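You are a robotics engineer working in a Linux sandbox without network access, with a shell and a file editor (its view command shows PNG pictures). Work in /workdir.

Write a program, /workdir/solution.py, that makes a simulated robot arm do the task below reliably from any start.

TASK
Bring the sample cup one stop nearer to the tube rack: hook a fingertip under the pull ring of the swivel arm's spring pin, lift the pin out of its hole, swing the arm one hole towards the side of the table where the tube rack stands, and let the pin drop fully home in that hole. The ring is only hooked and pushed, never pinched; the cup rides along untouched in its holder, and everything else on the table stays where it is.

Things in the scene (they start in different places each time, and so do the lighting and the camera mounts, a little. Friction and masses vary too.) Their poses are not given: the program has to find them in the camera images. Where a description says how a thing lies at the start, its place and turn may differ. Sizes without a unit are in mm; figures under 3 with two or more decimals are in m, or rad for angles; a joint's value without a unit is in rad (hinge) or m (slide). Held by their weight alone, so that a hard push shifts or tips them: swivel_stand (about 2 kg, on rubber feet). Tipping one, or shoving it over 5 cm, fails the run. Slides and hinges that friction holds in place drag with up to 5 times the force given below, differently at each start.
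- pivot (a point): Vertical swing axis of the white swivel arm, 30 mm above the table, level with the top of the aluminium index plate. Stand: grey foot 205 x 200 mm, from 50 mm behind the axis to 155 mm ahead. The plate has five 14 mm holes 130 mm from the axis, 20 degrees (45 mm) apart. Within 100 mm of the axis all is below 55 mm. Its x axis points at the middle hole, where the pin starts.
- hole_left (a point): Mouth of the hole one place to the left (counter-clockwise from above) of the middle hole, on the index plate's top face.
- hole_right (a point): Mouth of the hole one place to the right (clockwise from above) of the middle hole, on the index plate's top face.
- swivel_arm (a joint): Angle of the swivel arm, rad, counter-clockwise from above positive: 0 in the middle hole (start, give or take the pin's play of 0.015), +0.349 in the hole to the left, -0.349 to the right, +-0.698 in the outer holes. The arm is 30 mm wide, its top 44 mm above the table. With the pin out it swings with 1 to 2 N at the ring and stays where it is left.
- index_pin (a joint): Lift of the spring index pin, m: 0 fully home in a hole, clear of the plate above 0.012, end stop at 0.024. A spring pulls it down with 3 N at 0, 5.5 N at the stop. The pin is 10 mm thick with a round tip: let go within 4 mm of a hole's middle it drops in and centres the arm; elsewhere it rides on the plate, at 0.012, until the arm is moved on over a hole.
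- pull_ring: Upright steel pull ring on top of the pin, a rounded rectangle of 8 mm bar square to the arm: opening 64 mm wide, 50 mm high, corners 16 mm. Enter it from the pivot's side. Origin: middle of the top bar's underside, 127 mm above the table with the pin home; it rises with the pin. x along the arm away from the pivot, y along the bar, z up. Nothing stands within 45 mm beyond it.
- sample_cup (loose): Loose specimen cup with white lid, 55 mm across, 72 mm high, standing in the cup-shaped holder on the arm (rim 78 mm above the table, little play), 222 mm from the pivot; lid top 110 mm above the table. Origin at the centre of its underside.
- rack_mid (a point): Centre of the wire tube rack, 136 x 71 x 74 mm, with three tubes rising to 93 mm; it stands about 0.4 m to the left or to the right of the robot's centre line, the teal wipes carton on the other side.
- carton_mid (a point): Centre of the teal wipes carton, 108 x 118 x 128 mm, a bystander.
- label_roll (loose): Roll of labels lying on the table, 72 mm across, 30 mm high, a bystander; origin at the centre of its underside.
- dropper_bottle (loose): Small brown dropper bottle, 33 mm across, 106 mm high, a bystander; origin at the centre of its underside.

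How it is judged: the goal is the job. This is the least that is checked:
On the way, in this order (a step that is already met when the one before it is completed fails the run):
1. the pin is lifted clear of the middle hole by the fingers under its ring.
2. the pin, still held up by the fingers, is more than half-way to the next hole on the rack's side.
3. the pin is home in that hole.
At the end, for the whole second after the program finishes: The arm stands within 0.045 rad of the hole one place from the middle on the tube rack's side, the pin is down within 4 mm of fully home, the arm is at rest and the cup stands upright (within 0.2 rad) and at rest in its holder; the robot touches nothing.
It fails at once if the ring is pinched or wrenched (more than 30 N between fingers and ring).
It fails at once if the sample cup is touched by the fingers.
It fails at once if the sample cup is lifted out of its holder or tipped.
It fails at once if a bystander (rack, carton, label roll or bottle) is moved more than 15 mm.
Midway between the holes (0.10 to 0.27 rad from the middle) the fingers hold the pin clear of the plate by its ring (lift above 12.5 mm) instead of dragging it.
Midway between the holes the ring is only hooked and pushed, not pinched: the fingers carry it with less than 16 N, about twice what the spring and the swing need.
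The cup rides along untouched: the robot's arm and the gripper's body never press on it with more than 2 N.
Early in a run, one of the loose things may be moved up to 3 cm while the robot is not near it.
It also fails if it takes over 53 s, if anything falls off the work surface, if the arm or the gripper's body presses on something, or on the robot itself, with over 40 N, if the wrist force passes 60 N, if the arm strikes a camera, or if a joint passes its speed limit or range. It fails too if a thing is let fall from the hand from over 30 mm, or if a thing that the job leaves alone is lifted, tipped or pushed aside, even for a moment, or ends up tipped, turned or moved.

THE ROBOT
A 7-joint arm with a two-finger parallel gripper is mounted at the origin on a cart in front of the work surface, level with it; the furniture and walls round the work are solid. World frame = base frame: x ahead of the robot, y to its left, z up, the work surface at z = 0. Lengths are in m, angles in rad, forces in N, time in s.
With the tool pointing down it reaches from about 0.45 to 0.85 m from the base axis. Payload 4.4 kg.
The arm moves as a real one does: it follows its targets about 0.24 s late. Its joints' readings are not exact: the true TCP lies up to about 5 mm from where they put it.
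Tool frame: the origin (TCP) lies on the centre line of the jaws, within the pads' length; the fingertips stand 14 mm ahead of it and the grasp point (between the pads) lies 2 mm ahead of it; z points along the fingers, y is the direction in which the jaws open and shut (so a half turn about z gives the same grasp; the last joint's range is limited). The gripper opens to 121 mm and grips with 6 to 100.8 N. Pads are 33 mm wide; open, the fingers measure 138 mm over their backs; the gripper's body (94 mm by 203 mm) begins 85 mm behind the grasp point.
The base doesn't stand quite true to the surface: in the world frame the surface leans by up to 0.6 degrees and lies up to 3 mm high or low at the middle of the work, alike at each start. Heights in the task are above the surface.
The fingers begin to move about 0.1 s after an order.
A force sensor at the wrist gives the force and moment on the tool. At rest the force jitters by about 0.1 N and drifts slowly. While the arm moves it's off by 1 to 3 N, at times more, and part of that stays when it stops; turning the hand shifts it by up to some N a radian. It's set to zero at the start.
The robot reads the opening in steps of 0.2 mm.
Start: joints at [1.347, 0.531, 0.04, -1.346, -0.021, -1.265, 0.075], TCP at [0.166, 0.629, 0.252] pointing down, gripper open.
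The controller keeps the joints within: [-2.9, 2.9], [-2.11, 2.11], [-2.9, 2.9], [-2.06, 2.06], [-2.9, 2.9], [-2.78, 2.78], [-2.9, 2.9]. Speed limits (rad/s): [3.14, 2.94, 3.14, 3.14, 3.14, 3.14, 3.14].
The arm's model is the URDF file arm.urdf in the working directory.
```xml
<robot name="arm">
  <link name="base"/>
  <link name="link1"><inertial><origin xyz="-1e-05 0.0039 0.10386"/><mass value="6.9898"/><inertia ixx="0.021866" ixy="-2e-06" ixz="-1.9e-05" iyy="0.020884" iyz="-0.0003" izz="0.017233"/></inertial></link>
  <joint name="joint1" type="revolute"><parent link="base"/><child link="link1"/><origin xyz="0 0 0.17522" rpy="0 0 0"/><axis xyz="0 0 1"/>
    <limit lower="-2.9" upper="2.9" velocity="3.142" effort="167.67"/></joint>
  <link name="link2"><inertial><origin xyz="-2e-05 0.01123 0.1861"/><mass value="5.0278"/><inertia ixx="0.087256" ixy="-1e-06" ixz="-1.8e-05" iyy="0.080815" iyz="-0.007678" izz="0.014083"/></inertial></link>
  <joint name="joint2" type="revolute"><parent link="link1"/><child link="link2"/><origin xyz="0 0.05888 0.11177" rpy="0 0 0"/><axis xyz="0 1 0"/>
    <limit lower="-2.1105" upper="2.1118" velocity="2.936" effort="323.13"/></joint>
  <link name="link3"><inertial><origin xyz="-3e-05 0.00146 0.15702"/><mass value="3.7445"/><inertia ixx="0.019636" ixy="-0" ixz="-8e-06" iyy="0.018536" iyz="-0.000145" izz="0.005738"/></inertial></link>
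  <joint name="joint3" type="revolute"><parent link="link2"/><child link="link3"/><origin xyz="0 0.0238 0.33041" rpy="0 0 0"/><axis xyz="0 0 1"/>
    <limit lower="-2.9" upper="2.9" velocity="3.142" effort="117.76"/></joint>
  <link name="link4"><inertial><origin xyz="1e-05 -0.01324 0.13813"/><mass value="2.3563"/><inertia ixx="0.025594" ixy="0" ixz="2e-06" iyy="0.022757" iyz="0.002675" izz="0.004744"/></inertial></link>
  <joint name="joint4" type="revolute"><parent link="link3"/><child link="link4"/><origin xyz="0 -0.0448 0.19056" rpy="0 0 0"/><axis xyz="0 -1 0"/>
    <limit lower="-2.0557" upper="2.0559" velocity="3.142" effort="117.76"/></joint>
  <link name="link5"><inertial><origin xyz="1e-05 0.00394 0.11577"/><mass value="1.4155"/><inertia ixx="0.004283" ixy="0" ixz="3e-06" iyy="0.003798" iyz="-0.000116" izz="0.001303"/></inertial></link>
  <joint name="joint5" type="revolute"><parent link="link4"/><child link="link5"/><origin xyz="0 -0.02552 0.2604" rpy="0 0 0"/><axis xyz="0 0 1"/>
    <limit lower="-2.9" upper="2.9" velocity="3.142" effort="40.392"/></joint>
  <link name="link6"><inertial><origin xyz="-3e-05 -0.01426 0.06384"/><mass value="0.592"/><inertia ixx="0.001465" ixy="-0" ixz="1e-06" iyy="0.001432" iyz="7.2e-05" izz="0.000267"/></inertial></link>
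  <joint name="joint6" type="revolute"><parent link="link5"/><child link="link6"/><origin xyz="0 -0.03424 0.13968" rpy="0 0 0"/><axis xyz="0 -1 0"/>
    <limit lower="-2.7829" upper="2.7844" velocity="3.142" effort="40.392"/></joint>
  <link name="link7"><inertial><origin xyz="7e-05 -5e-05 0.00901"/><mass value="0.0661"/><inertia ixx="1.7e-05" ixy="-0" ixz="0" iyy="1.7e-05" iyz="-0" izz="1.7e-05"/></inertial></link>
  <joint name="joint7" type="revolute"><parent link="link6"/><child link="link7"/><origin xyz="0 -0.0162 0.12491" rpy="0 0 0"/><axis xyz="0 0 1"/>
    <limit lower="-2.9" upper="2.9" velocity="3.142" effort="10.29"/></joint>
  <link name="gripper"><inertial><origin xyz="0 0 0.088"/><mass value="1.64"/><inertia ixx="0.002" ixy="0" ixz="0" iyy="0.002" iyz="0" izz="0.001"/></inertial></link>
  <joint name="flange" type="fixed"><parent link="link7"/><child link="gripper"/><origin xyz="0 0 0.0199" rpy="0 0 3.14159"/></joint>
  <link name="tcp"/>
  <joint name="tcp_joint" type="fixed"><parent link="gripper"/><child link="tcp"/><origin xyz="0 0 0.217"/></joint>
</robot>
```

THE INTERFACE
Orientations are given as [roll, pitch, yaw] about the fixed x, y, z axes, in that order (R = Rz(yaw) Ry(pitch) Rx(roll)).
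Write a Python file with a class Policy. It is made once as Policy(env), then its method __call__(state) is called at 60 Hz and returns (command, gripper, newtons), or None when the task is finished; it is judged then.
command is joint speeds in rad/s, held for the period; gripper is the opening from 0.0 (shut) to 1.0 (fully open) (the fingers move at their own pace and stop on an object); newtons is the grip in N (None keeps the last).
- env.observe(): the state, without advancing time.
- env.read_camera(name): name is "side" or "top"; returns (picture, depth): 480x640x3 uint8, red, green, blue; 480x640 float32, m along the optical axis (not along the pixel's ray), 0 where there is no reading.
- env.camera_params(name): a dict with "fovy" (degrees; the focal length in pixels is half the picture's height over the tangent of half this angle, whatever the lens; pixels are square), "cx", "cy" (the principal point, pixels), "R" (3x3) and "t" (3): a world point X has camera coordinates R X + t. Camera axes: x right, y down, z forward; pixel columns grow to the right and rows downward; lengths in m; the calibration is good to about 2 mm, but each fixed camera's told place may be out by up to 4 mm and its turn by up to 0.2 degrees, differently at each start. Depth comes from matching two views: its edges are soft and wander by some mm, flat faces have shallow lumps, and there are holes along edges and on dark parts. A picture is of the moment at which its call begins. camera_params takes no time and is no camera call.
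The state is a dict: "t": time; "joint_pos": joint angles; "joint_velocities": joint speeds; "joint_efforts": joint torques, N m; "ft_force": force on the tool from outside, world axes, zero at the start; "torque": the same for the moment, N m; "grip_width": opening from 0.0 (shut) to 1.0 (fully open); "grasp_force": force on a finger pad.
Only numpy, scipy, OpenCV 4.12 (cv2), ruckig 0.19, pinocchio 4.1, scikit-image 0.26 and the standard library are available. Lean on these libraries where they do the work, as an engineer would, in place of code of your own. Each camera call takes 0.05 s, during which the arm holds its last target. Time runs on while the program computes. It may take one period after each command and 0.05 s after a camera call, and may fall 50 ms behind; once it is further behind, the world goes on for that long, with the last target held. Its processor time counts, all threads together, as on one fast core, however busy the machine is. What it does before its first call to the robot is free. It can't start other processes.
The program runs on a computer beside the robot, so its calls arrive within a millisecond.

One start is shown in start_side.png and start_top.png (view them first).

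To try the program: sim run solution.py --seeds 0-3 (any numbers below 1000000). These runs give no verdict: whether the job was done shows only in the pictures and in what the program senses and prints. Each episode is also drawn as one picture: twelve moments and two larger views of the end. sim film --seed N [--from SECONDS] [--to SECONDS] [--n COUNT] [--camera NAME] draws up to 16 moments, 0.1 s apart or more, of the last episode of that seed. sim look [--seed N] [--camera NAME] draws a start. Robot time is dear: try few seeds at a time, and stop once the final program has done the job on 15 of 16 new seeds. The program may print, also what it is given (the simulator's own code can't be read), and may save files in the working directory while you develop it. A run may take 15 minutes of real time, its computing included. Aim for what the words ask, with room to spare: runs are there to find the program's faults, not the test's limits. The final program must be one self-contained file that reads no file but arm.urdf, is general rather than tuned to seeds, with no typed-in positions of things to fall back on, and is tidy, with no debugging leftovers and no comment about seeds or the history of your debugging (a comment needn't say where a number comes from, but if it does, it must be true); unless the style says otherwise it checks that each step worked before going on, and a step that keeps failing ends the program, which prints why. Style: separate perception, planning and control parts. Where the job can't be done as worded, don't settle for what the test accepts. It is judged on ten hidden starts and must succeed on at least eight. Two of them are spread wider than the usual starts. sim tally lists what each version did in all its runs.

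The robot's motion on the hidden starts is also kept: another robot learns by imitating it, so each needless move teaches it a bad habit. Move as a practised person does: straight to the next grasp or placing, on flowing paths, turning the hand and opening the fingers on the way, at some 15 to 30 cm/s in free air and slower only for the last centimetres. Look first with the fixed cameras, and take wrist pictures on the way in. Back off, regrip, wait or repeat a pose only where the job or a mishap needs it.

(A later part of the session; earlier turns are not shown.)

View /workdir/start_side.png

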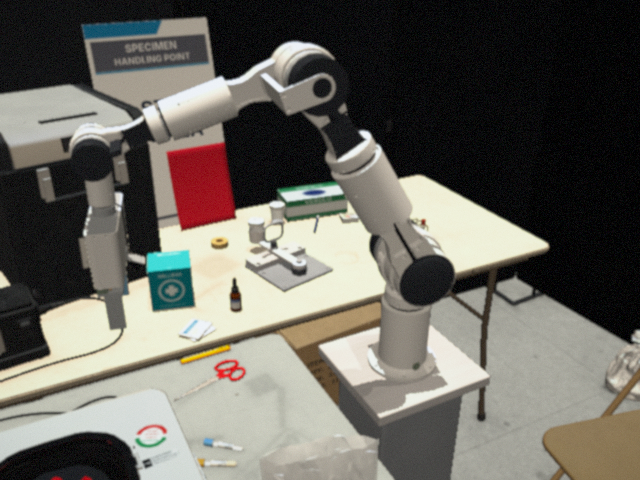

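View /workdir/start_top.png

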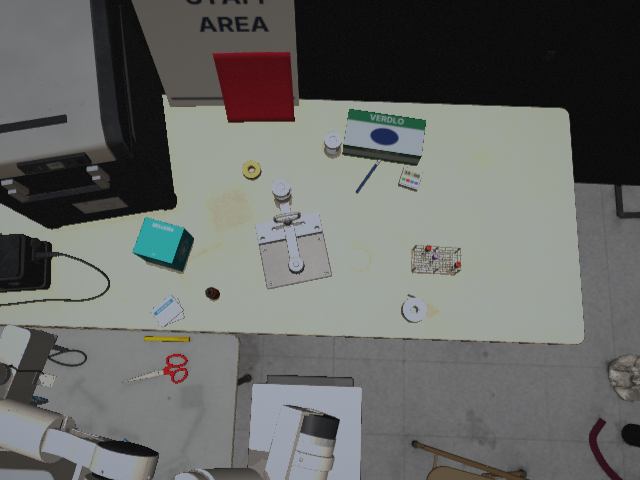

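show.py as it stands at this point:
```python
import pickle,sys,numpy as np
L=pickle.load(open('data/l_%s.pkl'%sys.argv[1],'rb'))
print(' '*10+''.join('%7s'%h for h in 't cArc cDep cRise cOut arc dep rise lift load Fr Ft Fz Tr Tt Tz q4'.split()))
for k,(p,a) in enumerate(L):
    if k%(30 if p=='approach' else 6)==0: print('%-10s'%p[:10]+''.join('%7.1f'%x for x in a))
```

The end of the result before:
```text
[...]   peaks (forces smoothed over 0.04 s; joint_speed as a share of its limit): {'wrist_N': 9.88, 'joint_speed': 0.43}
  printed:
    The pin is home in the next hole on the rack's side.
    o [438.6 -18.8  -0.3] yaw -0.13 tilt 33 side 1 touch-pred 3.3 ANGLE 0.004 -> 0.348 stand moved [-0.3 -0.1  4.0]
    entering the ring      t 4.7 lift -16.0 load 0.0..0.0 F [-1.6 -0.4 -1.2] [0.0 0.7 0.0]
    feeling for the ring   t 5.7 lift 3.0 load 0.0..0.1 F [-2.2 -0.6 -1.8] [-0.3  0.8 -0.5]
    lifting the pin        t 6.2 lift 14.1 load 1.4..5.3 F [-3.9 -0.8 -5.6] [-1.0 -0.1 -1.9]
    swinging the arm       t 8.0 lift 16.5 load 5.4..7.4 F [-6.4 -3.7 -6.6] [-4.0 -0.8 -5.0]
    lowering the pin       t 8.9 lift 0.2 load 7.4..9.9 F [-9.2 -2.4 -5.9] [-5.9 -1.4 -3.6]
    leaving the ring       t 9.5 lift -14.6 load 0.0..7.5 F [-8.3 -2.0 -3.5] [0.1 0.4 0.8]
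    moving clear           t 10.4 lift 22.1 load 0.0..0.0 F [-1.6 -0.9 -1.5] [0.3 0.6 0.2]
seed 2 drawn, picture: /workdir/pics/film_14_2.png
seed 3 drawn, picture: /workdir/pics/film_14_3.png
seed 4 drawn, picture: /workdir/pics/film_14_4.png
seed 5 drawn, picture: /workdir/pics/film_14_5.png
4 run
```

```bash
cd /workdir; python3 show.py 425; python3 show.py 439
```

```text
                t   cArc   cDep  cRise   cOut    arc    dep   rise   lift   load     Fr     Ft     Fz     Tr     Tt     Tz     q4
approach      0.0    0.0  -35.0    0.0    0.0  275.7 1064.9 1026.5 1011.6    0.0    0.0    0.0    0.0    0.1   -0.0   -0.0 -134.6
approach      0.8    0.0  -35.0    0.0    0.0  275.5 1039.8 1005.8  990.9    0.0    0.9   -0.0   -0.2    0.3   -0.9   -0.0 -137.6
approach      1.3    0.0  -35.0    0.0    0.0  272.7  826.4  830.3  815.4    0.0   -0.7    1.5    0.1   -0.5    0.1    0.1 -154.1
approach      1.8    0.0  -35.0    0.0    0.0  272.4  559.9  606.2  591.2    0.0   -1.3   -0.2   -1.1   -1.4    1.2   -0.0 -166.9
approach      2.3    0.0  -35.0    0.0    0.0  278.6  319.2  402.3  387.4    0.0    1.1    0.1   -0.3   -0.1    2.9    0.0 -178.1
approach      2.8    0.0  -35.0    0.0    0.0  286.4  128.6  235.8  220.8    0.0    1.0    0.3   -1.8    3.5    2.4   -0.2 -190.1
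approach      3.3    0.0  -35.0    0.0    0.0  269.4  -42.3   75.1   60.2    0.0   -1.2    1.3   -0.5    6.4    0.2   -0.1 -200.1
approach      3.8    0.0  -35.0    0.0    0.0   89.9 -142.2  -41.6  -56.5    0.0   -1.6   -0.4    0.6    3.8    6.7   -0.2 -197.7
nearing th    4.2    0.0  -26.0    0.0    0.0    3.0  -60.7   -9.1  -24.0    0.0   -0.7   -0.7   -0.4   -0.5    8.2   -0.0 -193.2
nearing th    4.3    0.0  -17.0    0.0    0.0    0.3  -46.5   -5.3  -20.2    0.0   -0.8    0.0   -0.0   -0.6    8.4    0.1 -192.7
nearing th    4.4    0.0   -8.0    0.0    0.0   -0.6  -34.8   -3.2  -18.1    0.0   -0.2    0.0   -0.3   -0.5    8.6    0.1 -192.3
nearing th    4.5    0.0    1.0    0.0    0.0   -0.8  -24.4   -2.0  -16.9    0.0   -1.4   -0.2   -0.2   -0.5    8.6    0.0 -191.9
entering t    4.6    0.0   10.0    0.0    0.0   -0.8  -14.7   -1.4  -16.3    0.0    0.0    0.0    0.0   -0.3    8.4   -0.1 -191.6
entering t    4.7    0.0   19.0    0.0    0.0   -0.8   -5.4   -1.1  -16.0    0.0    1.1   -0.5   -0.0   -0.6    8.6   -0.0 -191.2
entering t    4.8    0.0   28.0    0.0    0.0   -0.8    3.9   -0.8  -15.7    0.0    1.3   -0.5    0.2   -0.4    8.6   -0.1 -190.9
entering t    4.9    0.0   37.0    0.0    0.0   -0.8   13.0   -0.6  -15.5    0.0    1.5    0.6   -1.0   -0.4    8.7    0.1 -190.5
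feeling fo    5.0    0.0   45.1    0.2    0.0   -0.8   22.2   -0.5  -15.4    0.0    0.9   -0.8   -0.9   -0.4    8.6    0.0 -190.1
feeling fo    5.1    0.0   49.6    2.4    0.0   -0.8   31.0   -0.4  -15.3    0.0    0.5   -0.8   -1.7   -0.5    8.6   -0.0 -189.7
feeling fo    5.2    0.0   50.5    5.4    0.0   -0.7   38.9    0.0  -14.9    0.0    1.2   -0.9   -1.6   -0.3    8.7    0.1 -189.2
feeling fo    5.3    0.0   50.5    8.4    0.0   -0.7   44.3    1.5  -13.4    0.0    1.2   -0.4   -1.6   -0.3    8.7   -0.0 -188.7
feeling fo    5.4    0.0   50.5   11.4    0.0   -0.3   47.9    4.7  -10.3    0.0    0.9   -0.1   -1.1   -0.4    8.3    0.1 -188.4
feeling fo    5.5    0.0   50.5   14.4    0.0   -0.1   49.6    7.7   -7.3    0.0    0.5    0.2   -0.7   -0.4    8.7    0.2 -188.0
feeling fo    5.6    0.0   50.5   17.4    0.0   -0.1   49.8   10.3   -4.6    0.0    0.2   -0.4   -0.7   -0.4    8.8    0.0 -187.8
lifting th    5.7    0.0   50.5   20.4    0.0   -0.2   49.1   12.2    1.0    2.8   -0.3    0.1   -3.5    0.2   13.2    0.0 -187.6
lifting th    5.8    0.0   50.5   23.4    0.0   -0.2   49.2   15.1    3.8    3.5   -0.0   -0.4   -4.2   -0.3   14.5   -0.2 -187.3
lifting th    5.9    0.0   50.5   26.4    0.0   -0.2   49.2   18.1    6.8    4.2   -1.2   -0.7   -4.5   -1.0   16.0   -0.5 -187.1
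lifting th    6.0    0.0   50.5   29.1    0.0   -0.2   49.3   21.1    9.9    4.8   -2.0   -1.2   -4.8   -1.6   17.3   -0.6 -186.8
lifting th    6.1    0.0   50.5   29.7    0.0   -0.1   49.4   24.1   12.9    5.5   -2.7   -0.9   -5.1   -2.1   18.9   -0.9 -186.6
swinging t    6.2   -0.0   50.5   29.7    0.0   -0.1   49.5   26.6   15.4    6.2   -3.3   -1.4   -5.2   -2.8   20.3   -1.2 -186.4
swinging t    6.3   -0.8   50.5   29.7    0.0   -0.1   49.6   28.0   16.8    6.6   -3.6   -1.7   -5.3   -3.1   21.3   -1.1 -186.3
swinging t    6.4   -3.1   50.5   29.7    0.0   -0.2   49.7   28.6   17.3    6.8   -3.7   -1.6   -5.7   -1.6   21.4   -0.5 -186.2
swinging t    6.5   -6.4   50.5   29.7    0.0   -0.6   49.7   28.9   17.6    6.9   -4.0    0.2   -5.7    3.4   22.1    1.2 -186.2
swinging t    6.6   -9.9   50.5   29.7    0.0   -1.3   49.7   29.1   17.8    7.0   -4.0    3.1   -5.6    8.6   22.4    3.3 -186.1
swinging t    6.7  -13.4   50.5   29.7    0.0   -3.3   49.8   29.4   18.2    7.0   -4.6    3.7   -6.2    8.4   22.7    3.2 -186.1
swinging t    6.8  -16.9   50.5   29.7    0.0   -6.2   50.1   30.0   18.8    7.3   -4.0    4.5   -6.2    8.1   23.1    3.1 -186.1
swinging t    6.9  -20.4   50.5   29.7    0.0   -9.3   50.5   30.4   19.2    7.5   -4.1    4.7   -5.2    8.1   23.8    3.0 -186.1
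swinging t    7.0  -23.9   50.5   29.7    0.0  -12.5   50.7   30.7   19.5    7.5   -4.9    4.3   -4.6    8.2   23.8    3.2 -186.1
swinging t    7.1  -27.4   50.5   29.7    0.0  -15.9   50.9   30.9   19.7    7.1   -4.6    4.2   -5.6    8.3   22.7    3.2 -186.2
swinging t    7.2  -30.9   50.5   29.7    0.0  -19.3   51.1   31.2   19.9    6.7   -3.5    4.6   -5.2    8.3   21.7    3.2 -186.2
swinging t    7.3  -34.4   50.5   29.7    0.0  -22.6   51.3   31.4   20.1    6.3   -3.5    4.4   -5.3    8.4   20.6    3.2 -186.3
swinging t    7.4  -37.9   50.5   29.7    0.1  -26.0   51.4   31.6   20.3    5.9   -3.6    4.1   -5.2    8.7   19.7    3.0 -186.3
swinging t    7.5  -41.4   50.5   29.7    0.1  -29.5   51.6   31.8   20.5    5.6   -2.9    4.0   -5.6    8.4   19.0    3.1 -186.4
swinging t    7.6  -44.4   50.5   29.7    0.2  -32.9   51.7   31.9   20.7    5.3   -2.1    4.7   -5.4    8.5   18.3    3.0 -186.5
swinging t    7.7  -46.1   50.5   29.7    0.2  -36.2   51.8   32.0   20.8    5.2   -1.7    4.6   -5.0    8.1   18.0    3.0 -186.6
swinging t    7.8  -46.4   50.5   29.7    0.3  -39.1   52.0   32.2   20.9    5.1   -2.1    4.2   -6.0    8.4   17.8    2.9 -186.6
swinging t    7.9  -46.4   50.5   29.7    0.4  -41.0   52.2   32.4   21.1    5.0   -2.6    3.9   -5.7    8.0   17.7    2.9 -186.7
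swinging t    8.0  -46.4   50.5   29.7    0.5  -42.0   52.4   32.5   21.2    5.2   -2.2    3.8   -5.4    7.7   18.0    2.8 -186.7
swinging t    8.1  -46.4   50.5   29.7    0.6  -42.5   52.5   32.6   21.3    5.3   -2.3    4.3   -5.2    7.8   18.3    2.6 -186.7
swinging t    8.2  -46.4   50.5   29.7    0.6  -42.7   52.5   32.6   21.3    5.4   -2.4    4.5   -5.0    7.6   18.4    2.7 -186.7
swinging t    8.3  -46.4   50.5   29.7    0.7  -42.8   52.5   32.6   21.3    5.3   -2.4    4.3   -5.5    7.6   18.4    2.8 -186.7
swinging t    8.4  -46.4   50.5   29.7    0.8  -42.9   52.5   32.5   21.3    5.3   -2.5    4.4   -5.5    7.7   18.3    2.7 -186.7
swinging t    8.5  -46.4   50.5   29.7    0.8  -42.9   52.5   32.5   21.2    5.2   -2.2    4.4   -5.4    7.8   18.1    2.7 -186.7
swinging t    8.6  -46.4   50.5   29.7    0.9  -42.9   52.4   32.4   21.2    5.2   -2.1    4.4   -5.5    7.8   18.1    2.7 -186.7
swinging t    8.7  -46.4   50.5   29.7    1.0  -42.9   52.4   32.4   21.2    5.2   -2.0    4.3   -5.6    7.7   18.0    2.8 -186.7
swinging t    8.8  -46.4   50.5   29.7    1.0  -42.9   52.4   32.4   21.1    5.2   -2.1    4.4   -5.6    7.7   17.9    2.9 -186.7
swinging t    8.9  -46.4   50.5   29.7    1.1  -42.9   52.4   32.3   21.1    5.1   -1.9    4.3   -5.4    7.7   17.7    2.7 -186.7
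swinging t    9.0  -46.4   50.5   29.7    1.2  -42.9   52.4   32.3   21.1    5.1   -2.0    4.4   -5.5    7.9   17.7    2.9 -186.7
swinging t    9.1  -46.4   50.5   29.7    1.3  -42.9   52.4   32.3   21.0    5.1   -1.9    4.3   -5.4    8.0   17.6    2.9 -186.7
swinging t    9.2  -46.4   50.5   29.7    1.4  -43.0   52.4   32.2   21.0    5.0   -1.8    4.3   -5.5    7.7   17.6    2.8 -186.7
swinging t    9.3  -46.4   50.5   29.7    1.4  -43.0   52.4   32.2   20.9    5.0   -1.8    4.4   -5.6    7.9   17.4    2.9 -186.7
swinging t    9.4  -46.4   50.5   29.7    1.5  -42.9   52.5   32.3   21.0    5.2   -1.8    4.3   -5.6    7.4   18.3    2.7 -186.7
swinging t    9.5  -46.4   50.5   29.7    1.6  -42.9   52.5   32.3   21.0    5.4   -2.3    4.1   -5.4    7.1   18.7    2.6 -186.7
swinging t    9.6  -46.4   50.5   29.7    1.6  -43.0   52.6   32.4   21.1    5.8   -2.6    4.0   -5.5    7.6   19.5    2.9 -186.7
swinging t    9.7  -46.4   50.5   29.7    1.7  -43.0   52.7   32.4   21.2    6.0   -2.9    4.0   -5.3    7.5   20.1    2.8 -186.7
swinging t    9.8  -46.4   50.5   29.7    1.7  -43.1   52.8   32.5   21.2    6.2   -3.2    4.1   -5.4    7.6   20.5    2.9 -186.7
swinging t    9.9  -46.4   50.5   29.7    1.7  -43.1   52.9   32.5   21.3    6.3   -3.4    4.0   -5.4    7.4   21.0    2.9 -186.7
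swinging t   10.0  -46.4   50.5   29.7    1.7  -43.1   52.9   32.5   21.3    6.4   -3.6    3.9   -5.5    7.4   21.1    2.9 -186.7
swinging t   10.1  -46.4   50.5   29.7    1.7  -43.1   52.9   32.5   21.3    6.5   -3.7    4.0   -5.4    7.4   21.2    2.8 -186.7
unhooking    10.2  -46.4   50.5   29.7    1.7  -43.1   52.9   32.6   21.3    6.6   -3.8    4.0   -5.5    7.2   21.5    2.8 -186.7
unhooking    10.3  -46.4   50.5   27.6    1.7  -43.1   52.9   32.6   21.3    6.6   -3.8    4.0   -5.5    7.3   21.4    2.7 -186.7
unhooking    10.4  -46.4   50.5   22.2    1.7  -43.3   53.1   32.4   21.1    6.8   -3.8    3.8   -5.4    6.4   22.3    2.6 -186.7
unhooking    10.5  -46.4   50.5   16.2    1.7  -43.1   53.5   30.9   19.6    8.0   -5.4    2.5   -4.8    3.7   24.6    2.1 -186.7
unhooking    10.6  -46.4   50.5   10.2    1.7  -43.0   53.5   27.0   15.7    7.7   -5.7    2.3   -4.8    3.9   24.5    2.2 -187.0
unhooking    10.7  -46.4   50.5    4.2    1.7  -43.3   55.6   24.2   13.0    0.6   -2.6    1.3   -0.8   -0.2    9.1    0.1 -187.3
unhooking    10.8  -46.4   50.5   -1.7    1.7  -44.2   57.6   20.7    9.4    0.0    1.3    1.3   -0.5   -0.3    8.2    0.1 -187.7
leaving th   10.9  -46.4   50.5   -5.8    1.7  -45.3   56.4   13.1    1.9    0.0    1.1   -0.3   -0.4   -0.4    8.6    0.1 -188.2
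leaving th   11.0  -46.4   49.5   -6.6    1.7  -45.9   55.3    6.1   -5.2    0.0    1.1   -0.2   -0.2   -0.4    8.7   -0.0 -188.7
leaving th   11.1  -46.4   44.8   -6.6    1.7  -46.4   56.7    3.9   -7.3    4.8    1.8    0.7    4.5    2.0    1.4    0.7 -188.9
leaving th   11.2  -46.4   36.1   -6.6    1.7  -46.6   56.5    3.4   -7.9    6.6    2.8    1.9    7.4    4.2   -4.0    1.1 -189.0
leaving th   11.3  -46.4   23.5   -6.6    1.7  -46.9   54.1    3.4   -7.8    6.1    8.6    1.9    0.1    2.7  -11.3    0.8 -189.2
leaving th   11.4  -46.4    8.6   -6.6    1.7  -47.8   47.0    3.0   -8.3    5.9    9.5    0.6   -2.9    0.5  -10.4    0.2 -189.6
leaving th   11.5  -46.4   -6.3   -6.6    1.7  -48.1   31.6   -2.2  -13.5    0.0    3.0    0.2   -1.0   -0.5    9.3    0.1 -190.3
moving cle   11.6  -46.4  -19.3   -6.4    1.7  -48.1   17.7   -3.3  -14.5    0.0    1.2    0.0   -1.2   -0.5    8.5   -0.0 -191.0
moving cle   11.7  -46.4  -28.5   -3.7    1.7  -47.7    3.8   -3.3  -14.6    0.0    1.2    0.6   -1.3   -0.4    8.5    0.0 -191.5
moving cle   11.8  -46.4  -33.6    3.0    1.7  -47.5   -9.0   -2.9  -14.1    0.0    0.5    0.7   -0.4   -0.4    8.6    0.1 -192.0
moving cle   11.9  -46.4  -35.0   13.0    1.7  -47.4  -19.1   -0.6  -11.8    0.0    1.2   -0.1   -0.1   -0.5    8.8    0.0 -192.2
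moving cle   12.0  -46.4  -35.0   23.2    1.7  -48.0  -26.9    3.3   -7.9    0.0    1.1    0.3    0.0   -0.7    9.0   -0.1 -192.1
moving cle   12.1  -46.4  -35.0   30.2    1.7  -48.3  -30.7   10.8   -0.5    0.0    0.6    0.2   -0.4   -0.6    8.6    0.1 -191.7
moving cle   12.2  -46.4  -35.0   33.2    1.7  -48.3  -31.0   20.6    9.4    0.0    0.7    0.6   -1.0   -0.5    8.3    0.1 -191.1
moving cle   12.3  -46.4  -35.0   33.4    1.7  -48.2  -31.0   28.2   17.0    0.0    2.0    0.3   -0.4   -0.4    8.2    0.0 -190.5
moving cle   12.4  -46.4  -35.0   33.4    1.7  -48.2  -31.1   32.7   21.5    0.0    1.4    0.2   -0.1   -0.6    8.2   -0.1 -190.2
                t   cArc   cDep  cRise   cOut    arc    dep   rise   lift   load     Fr     Ft     Fz     Tr     Tt     Tz     q4
approach      0.0    0.0  -35.0    0.0    0.0  263.3 1005.8  957.7  942.0    0.0    0.0    0.0    0.0    0.0    0.0    0.0 -134.6
approach      0.8    0.0  -35.0    0.0    0.0  263.0  982.8  939.1  923.5    0.0    0.5    0.1   -0.1    0.4   -0.9    0.0 -137.4
approach      1.3    0.0  -35.0    0.0    0.0  260.0  778.6  774.8  759.1    0.0    1.5    1.2    1.2   -0.6    0.2    0.3 -153.3
approach      1.8    0.0  -35.0    0.0    0.0  259.5  522.4  562.9  547.2    0.0   -0.6   -0.3    0.5   -2.0    1.8    0.1 -165.3
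approach      2.3    0.0  -35.0    0.0    0.0  265.0  293.5  372.2  356.5    0.0   -0.5   -0.7    0.3   -0.4    4.1   -0.5 -176.9
approach      2.8    0.0  -35.0    0.0    0.0  269.3  110.9  214.3  198.6    0.0   -1.0   -1.3    0.8    4.2    3.7   -0.5 -190.3
approach      3.3    0.0  -35.0    0.0    0.0  237.6  -53.0   60.3   44.6    0.0   -2.5   -0.3    2.6    7.4    1.7   -0.3 -200.1
approach      3.8    0.0  -35.0    0.0    0.0   45.2 -111.5  -25.0  -40.7    0.0    0.7   -1.1   -0.6    1.5    8.6   -1.1 -196.3
nearing th    4.0    0.0  -33.5    0.0    0.0    8.8  -73.1  -11.8  -27.5    0.0    0.4   -1.3   -0.7   -0.5    8.5   -1.0 -194.2
nearing th    4.1    0.0  -24.5    0.0    0.0    2.6  -57.0   -7.1  -22.8    0.0    1.5   -1.6    0.4   -0.9    9.0   -0.8 -193.5
nearing th    4.2    0.0  -15.5    0.0    0.0    0.1  -43.9   -4.2  -19.9    0.0    0.1   -1.3   -0.2   -0.9    9.1   -0.7 -193.0
nearing th    4.3    0.0   -6.5    0.0    0.0   -0.8  -32.7   -2.5  -18.2    0.0    0.8   -1.1    0.5   -0.8    8.9   -0.7 -192.5
nearing th    4.4    0.0    2.5    0.0    0.0   -1.0  -22.6   -1.6  -17.3    0.0    0.2   -1.0    0.9   -0.8    9.1   -0.6 -192.1
entering t    4.5    0.0   11.5    0.0    0.0   -1.1  -13.0   -1.0  -16.7    0.0   -0.1    0.2   -0.0   -0.7    9.0   -0.4 -191.7
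entering t    4.6    0.0   20.5    0.0    0.0   -1.1   -3.7   -0.7  -16.4    0.0   -1.6   -0.0   -0.6   -1.0    9.1   -1.0 -191.3
entering t    4.7    0.0   29.5    0.0    0.0   -1.0    5.5   -0.5  -16.2    0.0   -0.1    0.2   -0.9   -0.8    9.0   -1.0 -190.9
feeling fo    4.8    0.0   38.4    0.0    0.0   -1.0   14.7   -0.3  -16.0    0.0   -0.8    0.4   -0.7   -1.0    9.1   -0.8 -190.5
feeling fo    4.9    0.0   45.4    1.0    0.0   -0.8   24.1    0.0  -15.7    0.0   -2.1   -0.1   -1.2   -0.9    9.1   -0.9 -189.9
feeling fo    5.0    0.0   48.4    3.9    0.0   -0.5   33.1    0.3  -15.4    0.0   -1.8    0.6   -1.7   -0.5    9.0   -0.5 -189.4
feeling fo    5.1    0.0   48.7    6.9    0.0   -0.6   39.8    0.8  -14.9    0.0   -1.1    0.5   -1.7   -0.7    9.0   -0.5 -188.8
feeling fo    5.2    0.0   48.7    9.9    0.0   -0.6   44.2    2.9  -12.8    0.0   -0.4    0.4   -1.1   -0.9    9.1   -0.8 -188.4
feeling fo    5.3    0.0   48.7   12.9    0.0   -0.0   47.2    6.4   -9.3    0.0   -0.6   -0.3   -0.5   -0.5    8.8   -0.6 -188.0
feeling fo    5.4    0.0   48.7   15.9    0.0    0.1   47.9    8.9   -6.8    0.0   -0.5   -0.1   -1.3   -0.8    9.0   -1.0 -187.7
feeling fo    5.5    0.0   48.7   18.9    0.0   -0.1   48.4   12.0   -3.7    0.0   -0.8    0.0   -1.6   -1.0    9.5   -1.1 -187.5
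feeling fo    5.6    0.0   48.7   21.9    0.0   -0.1   48.7   15.2   -0.5    0.0   -0.5   -0.5   -1.2   -1.0    9.3   -1.0 -187.2
feeling fo    5.7    0.0   48.7   24.9    0.0   -0.0   48.8   18.2    2.5    0.0   -0.7   -0.5   -1.4   -0.9    9.3   -0.7 -186.9
lifting th    5.8    0.0   48.7   27.9    0.0    0.1   47.7   19.8    0.8    2.7   -1.4   -0.3   -3.7   -0.5   13.6   -1.0 -186.7
lifting th    5.9    0.0   48.7   30.9    0.0    0.0   47.6   22.6    3.5    3.2   -2.0   -0.6   -3.9   -0.5   14.5   -0.8 -186.5
lifting th    6.0    0.0   48.7   33.9    0.0    0.0   47.7   25.6    6.6    3.8   -2.9   -0.4   -4.6   -0.7   15.9   -1.0 -186.2
lifting th    6.1    0.0   48.7   36.7    0.0    0.0   47.7   28.7    9.7    4.4   -2.8   -0.6   -5.1   -1.0   17.4   -1.4 -185.9
lifting th    6.2    0.0   48.7   37.5    0.0    0.0   47.8   31.7   12.7    5.0   -3.5   -0.5   -5.5   -1.3   18.6   -1.4 -185.7
swinging t    6.3    0.0   48.7   37.5    0.0    0.0   47.9   34.4   15.3    5.6   -4.3   -1.0   -5.6   -1.6   20.4   -1.5 -185.4
swinging t    6.4    0.8   48.7   37.5    0.0    0.0   48.0   35.8   16.8    6.0   -5.0   -0.8   -5.8   -1.9   21.1   -1.6 -185.3
swinging t    6.5    3.1   48.7   37.5    0.0    0.1   48.1   36.5   17.5    6.5   -5.1   -0.8   -5.8   -2.5   22.7   -1.6 -185.2
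swinging t    6.6    6.4   48.7   37.5    0.0    0.2   48.0   36.6   17.6    6.7   -5.5   -1.5   -6.0   -4.5   22.4   -2.7 -185.2
swinging t    6.7    9.9   48.7   37.5    0.0    1.7   47.8   36.6   17.6    6.3   -4.7   -2.9   -5.7   -6.2   21.5   -3.6 -185.2
swinging t    6.8   13.4   48.7   37.5    0.0    4.7   47.7   36.6   17.5    6.2   -5.3   -3.5   -5.2   -5.9   21.5   -3.2 -185.2
swinging t    6.9   16.9   48.7   37.5    0.0    7.9   47.6   36.5   17.5    6.3   -5.5   -3.0   -6.4   -6.0   21.9   -3.0 -185.2
swinging t    7.0   20.4   48.7   37.5    0.0   11.2   47.5   36.4   17.4    6.3   -5.1   -2.3   -6.5   -5.8   21.9   -3.1 -185.2
swinging t    7.1   23.9   48.7   37.5    0.0   14.6   47.4   36.3   17.3    6.4   -5.0   -2.6   -5.9   -5.9   22.0   -3.1 -185.2
swinging t    7.2   27.4   48.7   37.5    0.0   18.0   47.3   36.2   17.2    6.5   -6.3   -3.2   -5.6   -6.3   22.6   -3.4 -185.2
swinging t    7.3   30.9   48.7   37.5    0.0   21.5   47.2   36.1   17.1    6.6   -6.1   -2.9   -5.2   -6.0   22.8   -3.3 -185.2
swinging t    7.4   34.4   48.7   37.5    0.0   24.9   47.1   36.0   17.0    6.8   -6.0   -3.0   -5.2   -5.8   23.1   -3.0 -185.2
swinging t    7.5   37.9   48.7   37.5    0.0   28.4   47.0   35.9   16.9    6.9   -5.5   -3.7   -5.4   -5.9   23.4   -3.1 -185.2
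swinging t    7.6   41.4   48.7   37.5    0.0   31.8   46.9   35.8   16.7    7.0   -5.8   -2.8   -5.4   -5.9   23.8   -3.3 -185.2
swinging t    7.7   44.4   48.7   37.5    0.0   35.3   46.8   35.7   16.6    7.1   -6.1   -3.2   -6.0   -5.7   24.0   -3.1 -185.2
swinging t    7.8   46.1   48.7   37.5    0.0   38.6   46.7   35.6   16.6    7.1   -6.2   -2.7   -6.0   -5.6   23.9   -3.1 -185.2
swinging t    7.9   46.4   48.7   37.5    0.0   41.4   46.6   35.5   16.5    7.3   -6.3   -2.5   -5.7   -5.6   24.6   -3.1 -185.2
swinging t    8.0   46.4   48.7   37.5    0.0   43.3   46.6   35.5   16.5    7.4   -6.1   -2.6   -5.8   -5.0   24.9   -2.7 -185.2
lowering t    8.1   46.4   48.7   36.9    0.0   44.4   46.6   35.5   16.5    7.5   -5.9   -1.9   -5.6   -4.8   25.2   -2.8 -185.2
lowering t    8.2   46.4   48.7   34.1    0.0   44.9   46.7   35.6   16.6    8.0   -6.6   -2.1   -5.6   -4.7   26.3   -2.7 -185.2
lowering t    8.3   46.4   48.7   31.1   -0.0   45.2   47.2   35.8   16.8    9.9   -8.6   -2.0   -5.4   -4.4   31.2   -2.9 -185.2
lowering t    8.4   46.4   48.7   28.1   -0.1   45.3   47.3   34.2   15.1    9.7   -9.2   -1.8   -5.2   -4.7   30.6   -3.1 -185.4
lowering t    8.5   46.4   48.7   25.1   -0.2   45.3   47.2   31.6   12.6    9.3   -8.8   -2.1   -5.7   -4.4   30.3   -2.9 -185.6
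lowering t    8.6   46.4   48.7   22.1   -0.3   45.3   47.2   28.9    9.8    9.0   -8.5   -1.7   -4.9   -4.6   29.3   -3.1 -185.9
lowering t    8.7   46.4   48.7   19.1   -0.4   45.3   47.2   26.0    7.0    8.7   -8.3   -1.6   -4.5   -4.6   28.8   -2.8 -186.2
lowering t    8.8   46.4   48.7   16.1   -0.4   45.3   47.3   23.1    4.1    8.4   -7.9   -2.4   -4.4   -4.5   28.4   -3.0 -186.4
lowering t    8.9   46.4   48.7   13.1   -0.4   45.3   47.3   20.2    1.2    8.1   -8.2   -2.0   -3.8   -4.7   27.7   -3.1 -186.7
leaving th    9.0   46.4   48.5    9.9   -0.4   45.4   48.3   18.5   -0.5    4.6   -7.8   -1.4   -1.1   -2.1   21.6   -1.8 -186.9
leaving th    9.1   46.4   45.8    6.0   -0.4   45.8   50.5   18.0   -1.0    2.2   -5.4   -0.4    0.4   -1.1   14.4   -1.1 -187.1
leaving th    9.2   46.4   39.1    4.1   -0.4   46.3   51.5   16.2   -2.8    0.0   -1.0    0.3   -0.0   -0.5    8.7   -0.8 -187.4
leaving th    9.3   46.4   28.5    4.0   -0.4   46.1   47.0   10.5   -8.5    0.0   -0.5   -0.1   -0.8   -1.2    9.3   -0.9 -187.9
leaving th    9.4   46.4   14.3    4.0   -0.4   45.8   39.5    5.9  -13.1    0.0    0.0    0.3   -1.1   -0.7    9.3   -0.6 -188.5
leaving th    9.5   46.4   -0.7    4.0   -0.4   45.2   29.4    4.1  -14.9    0.0   -0.6    0.3   -2.0   -0.9    9.5   -1.0 -189.1
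moving cle    9.6   46.4  -14.8    4.1   -0.4   45.4   17.8    4.7  -14.3    0.0   -0.8   -0.6   -1.3   -0.8    9.3   -0.7 -189.7
moving cle    9.7   46.4  -25.5    5.6   -0.4   45.8    5.0    5.5  -13.5    0.0   -0.8   -0.6   -0.1   -0.8    9.1   -0.7 -190.2
moving cle    9.8   46.4  -32.1   10.9   -0.4   46.1   -7.8    6.3  -12.7    0.0    0.3   -0.5   -0.1   -0.9    9.2   -0.9 -190.6
moving cle    9.9   46.4  -34.8   20.1   -0.4   46.3  -18.8    8.1  -11.0    0.0   -1.1   -0.7   -0.4   -0.9    8.8   -1.0 -190.7
moving cle   10.0   46.4  -35.0   30.7   -0.4   46.5  -28.3   10.5   -8.6    0.0   -1.4    0.6   -0.8   -1.0    9.9   -0.8 -190.6
moving cle   10.1   46.4  -35.0   38.9   -0.4   46.6  -33.1   17.3   -1.7    0.0   -1.3   -0.1   -0.1   -0.5    9.3   -0.7 -189.9
moving cle   10.2   46.4  -35.0   43.2   -0.4   46.6  -35.2   26.0    7.0    0.0   -0.7    0.1   -0.1   -0.9    9.4   -0.7 -188.9
moving cle   10.3   46.4  -35.0   44.0   -0.4   46.6  -36.0   33.8   14.8    0.0   -0.9   -0.3   -0.5   -0.9    9.1   -0.9 -188.1
moving cle   10.4   46.4  -35.0   44.0   -0.4   46.4  -36.0   39.1   20.1    0.0   -1.1   -0.0   -0.4   -0.7    8.9   -0.7 -187.4
```

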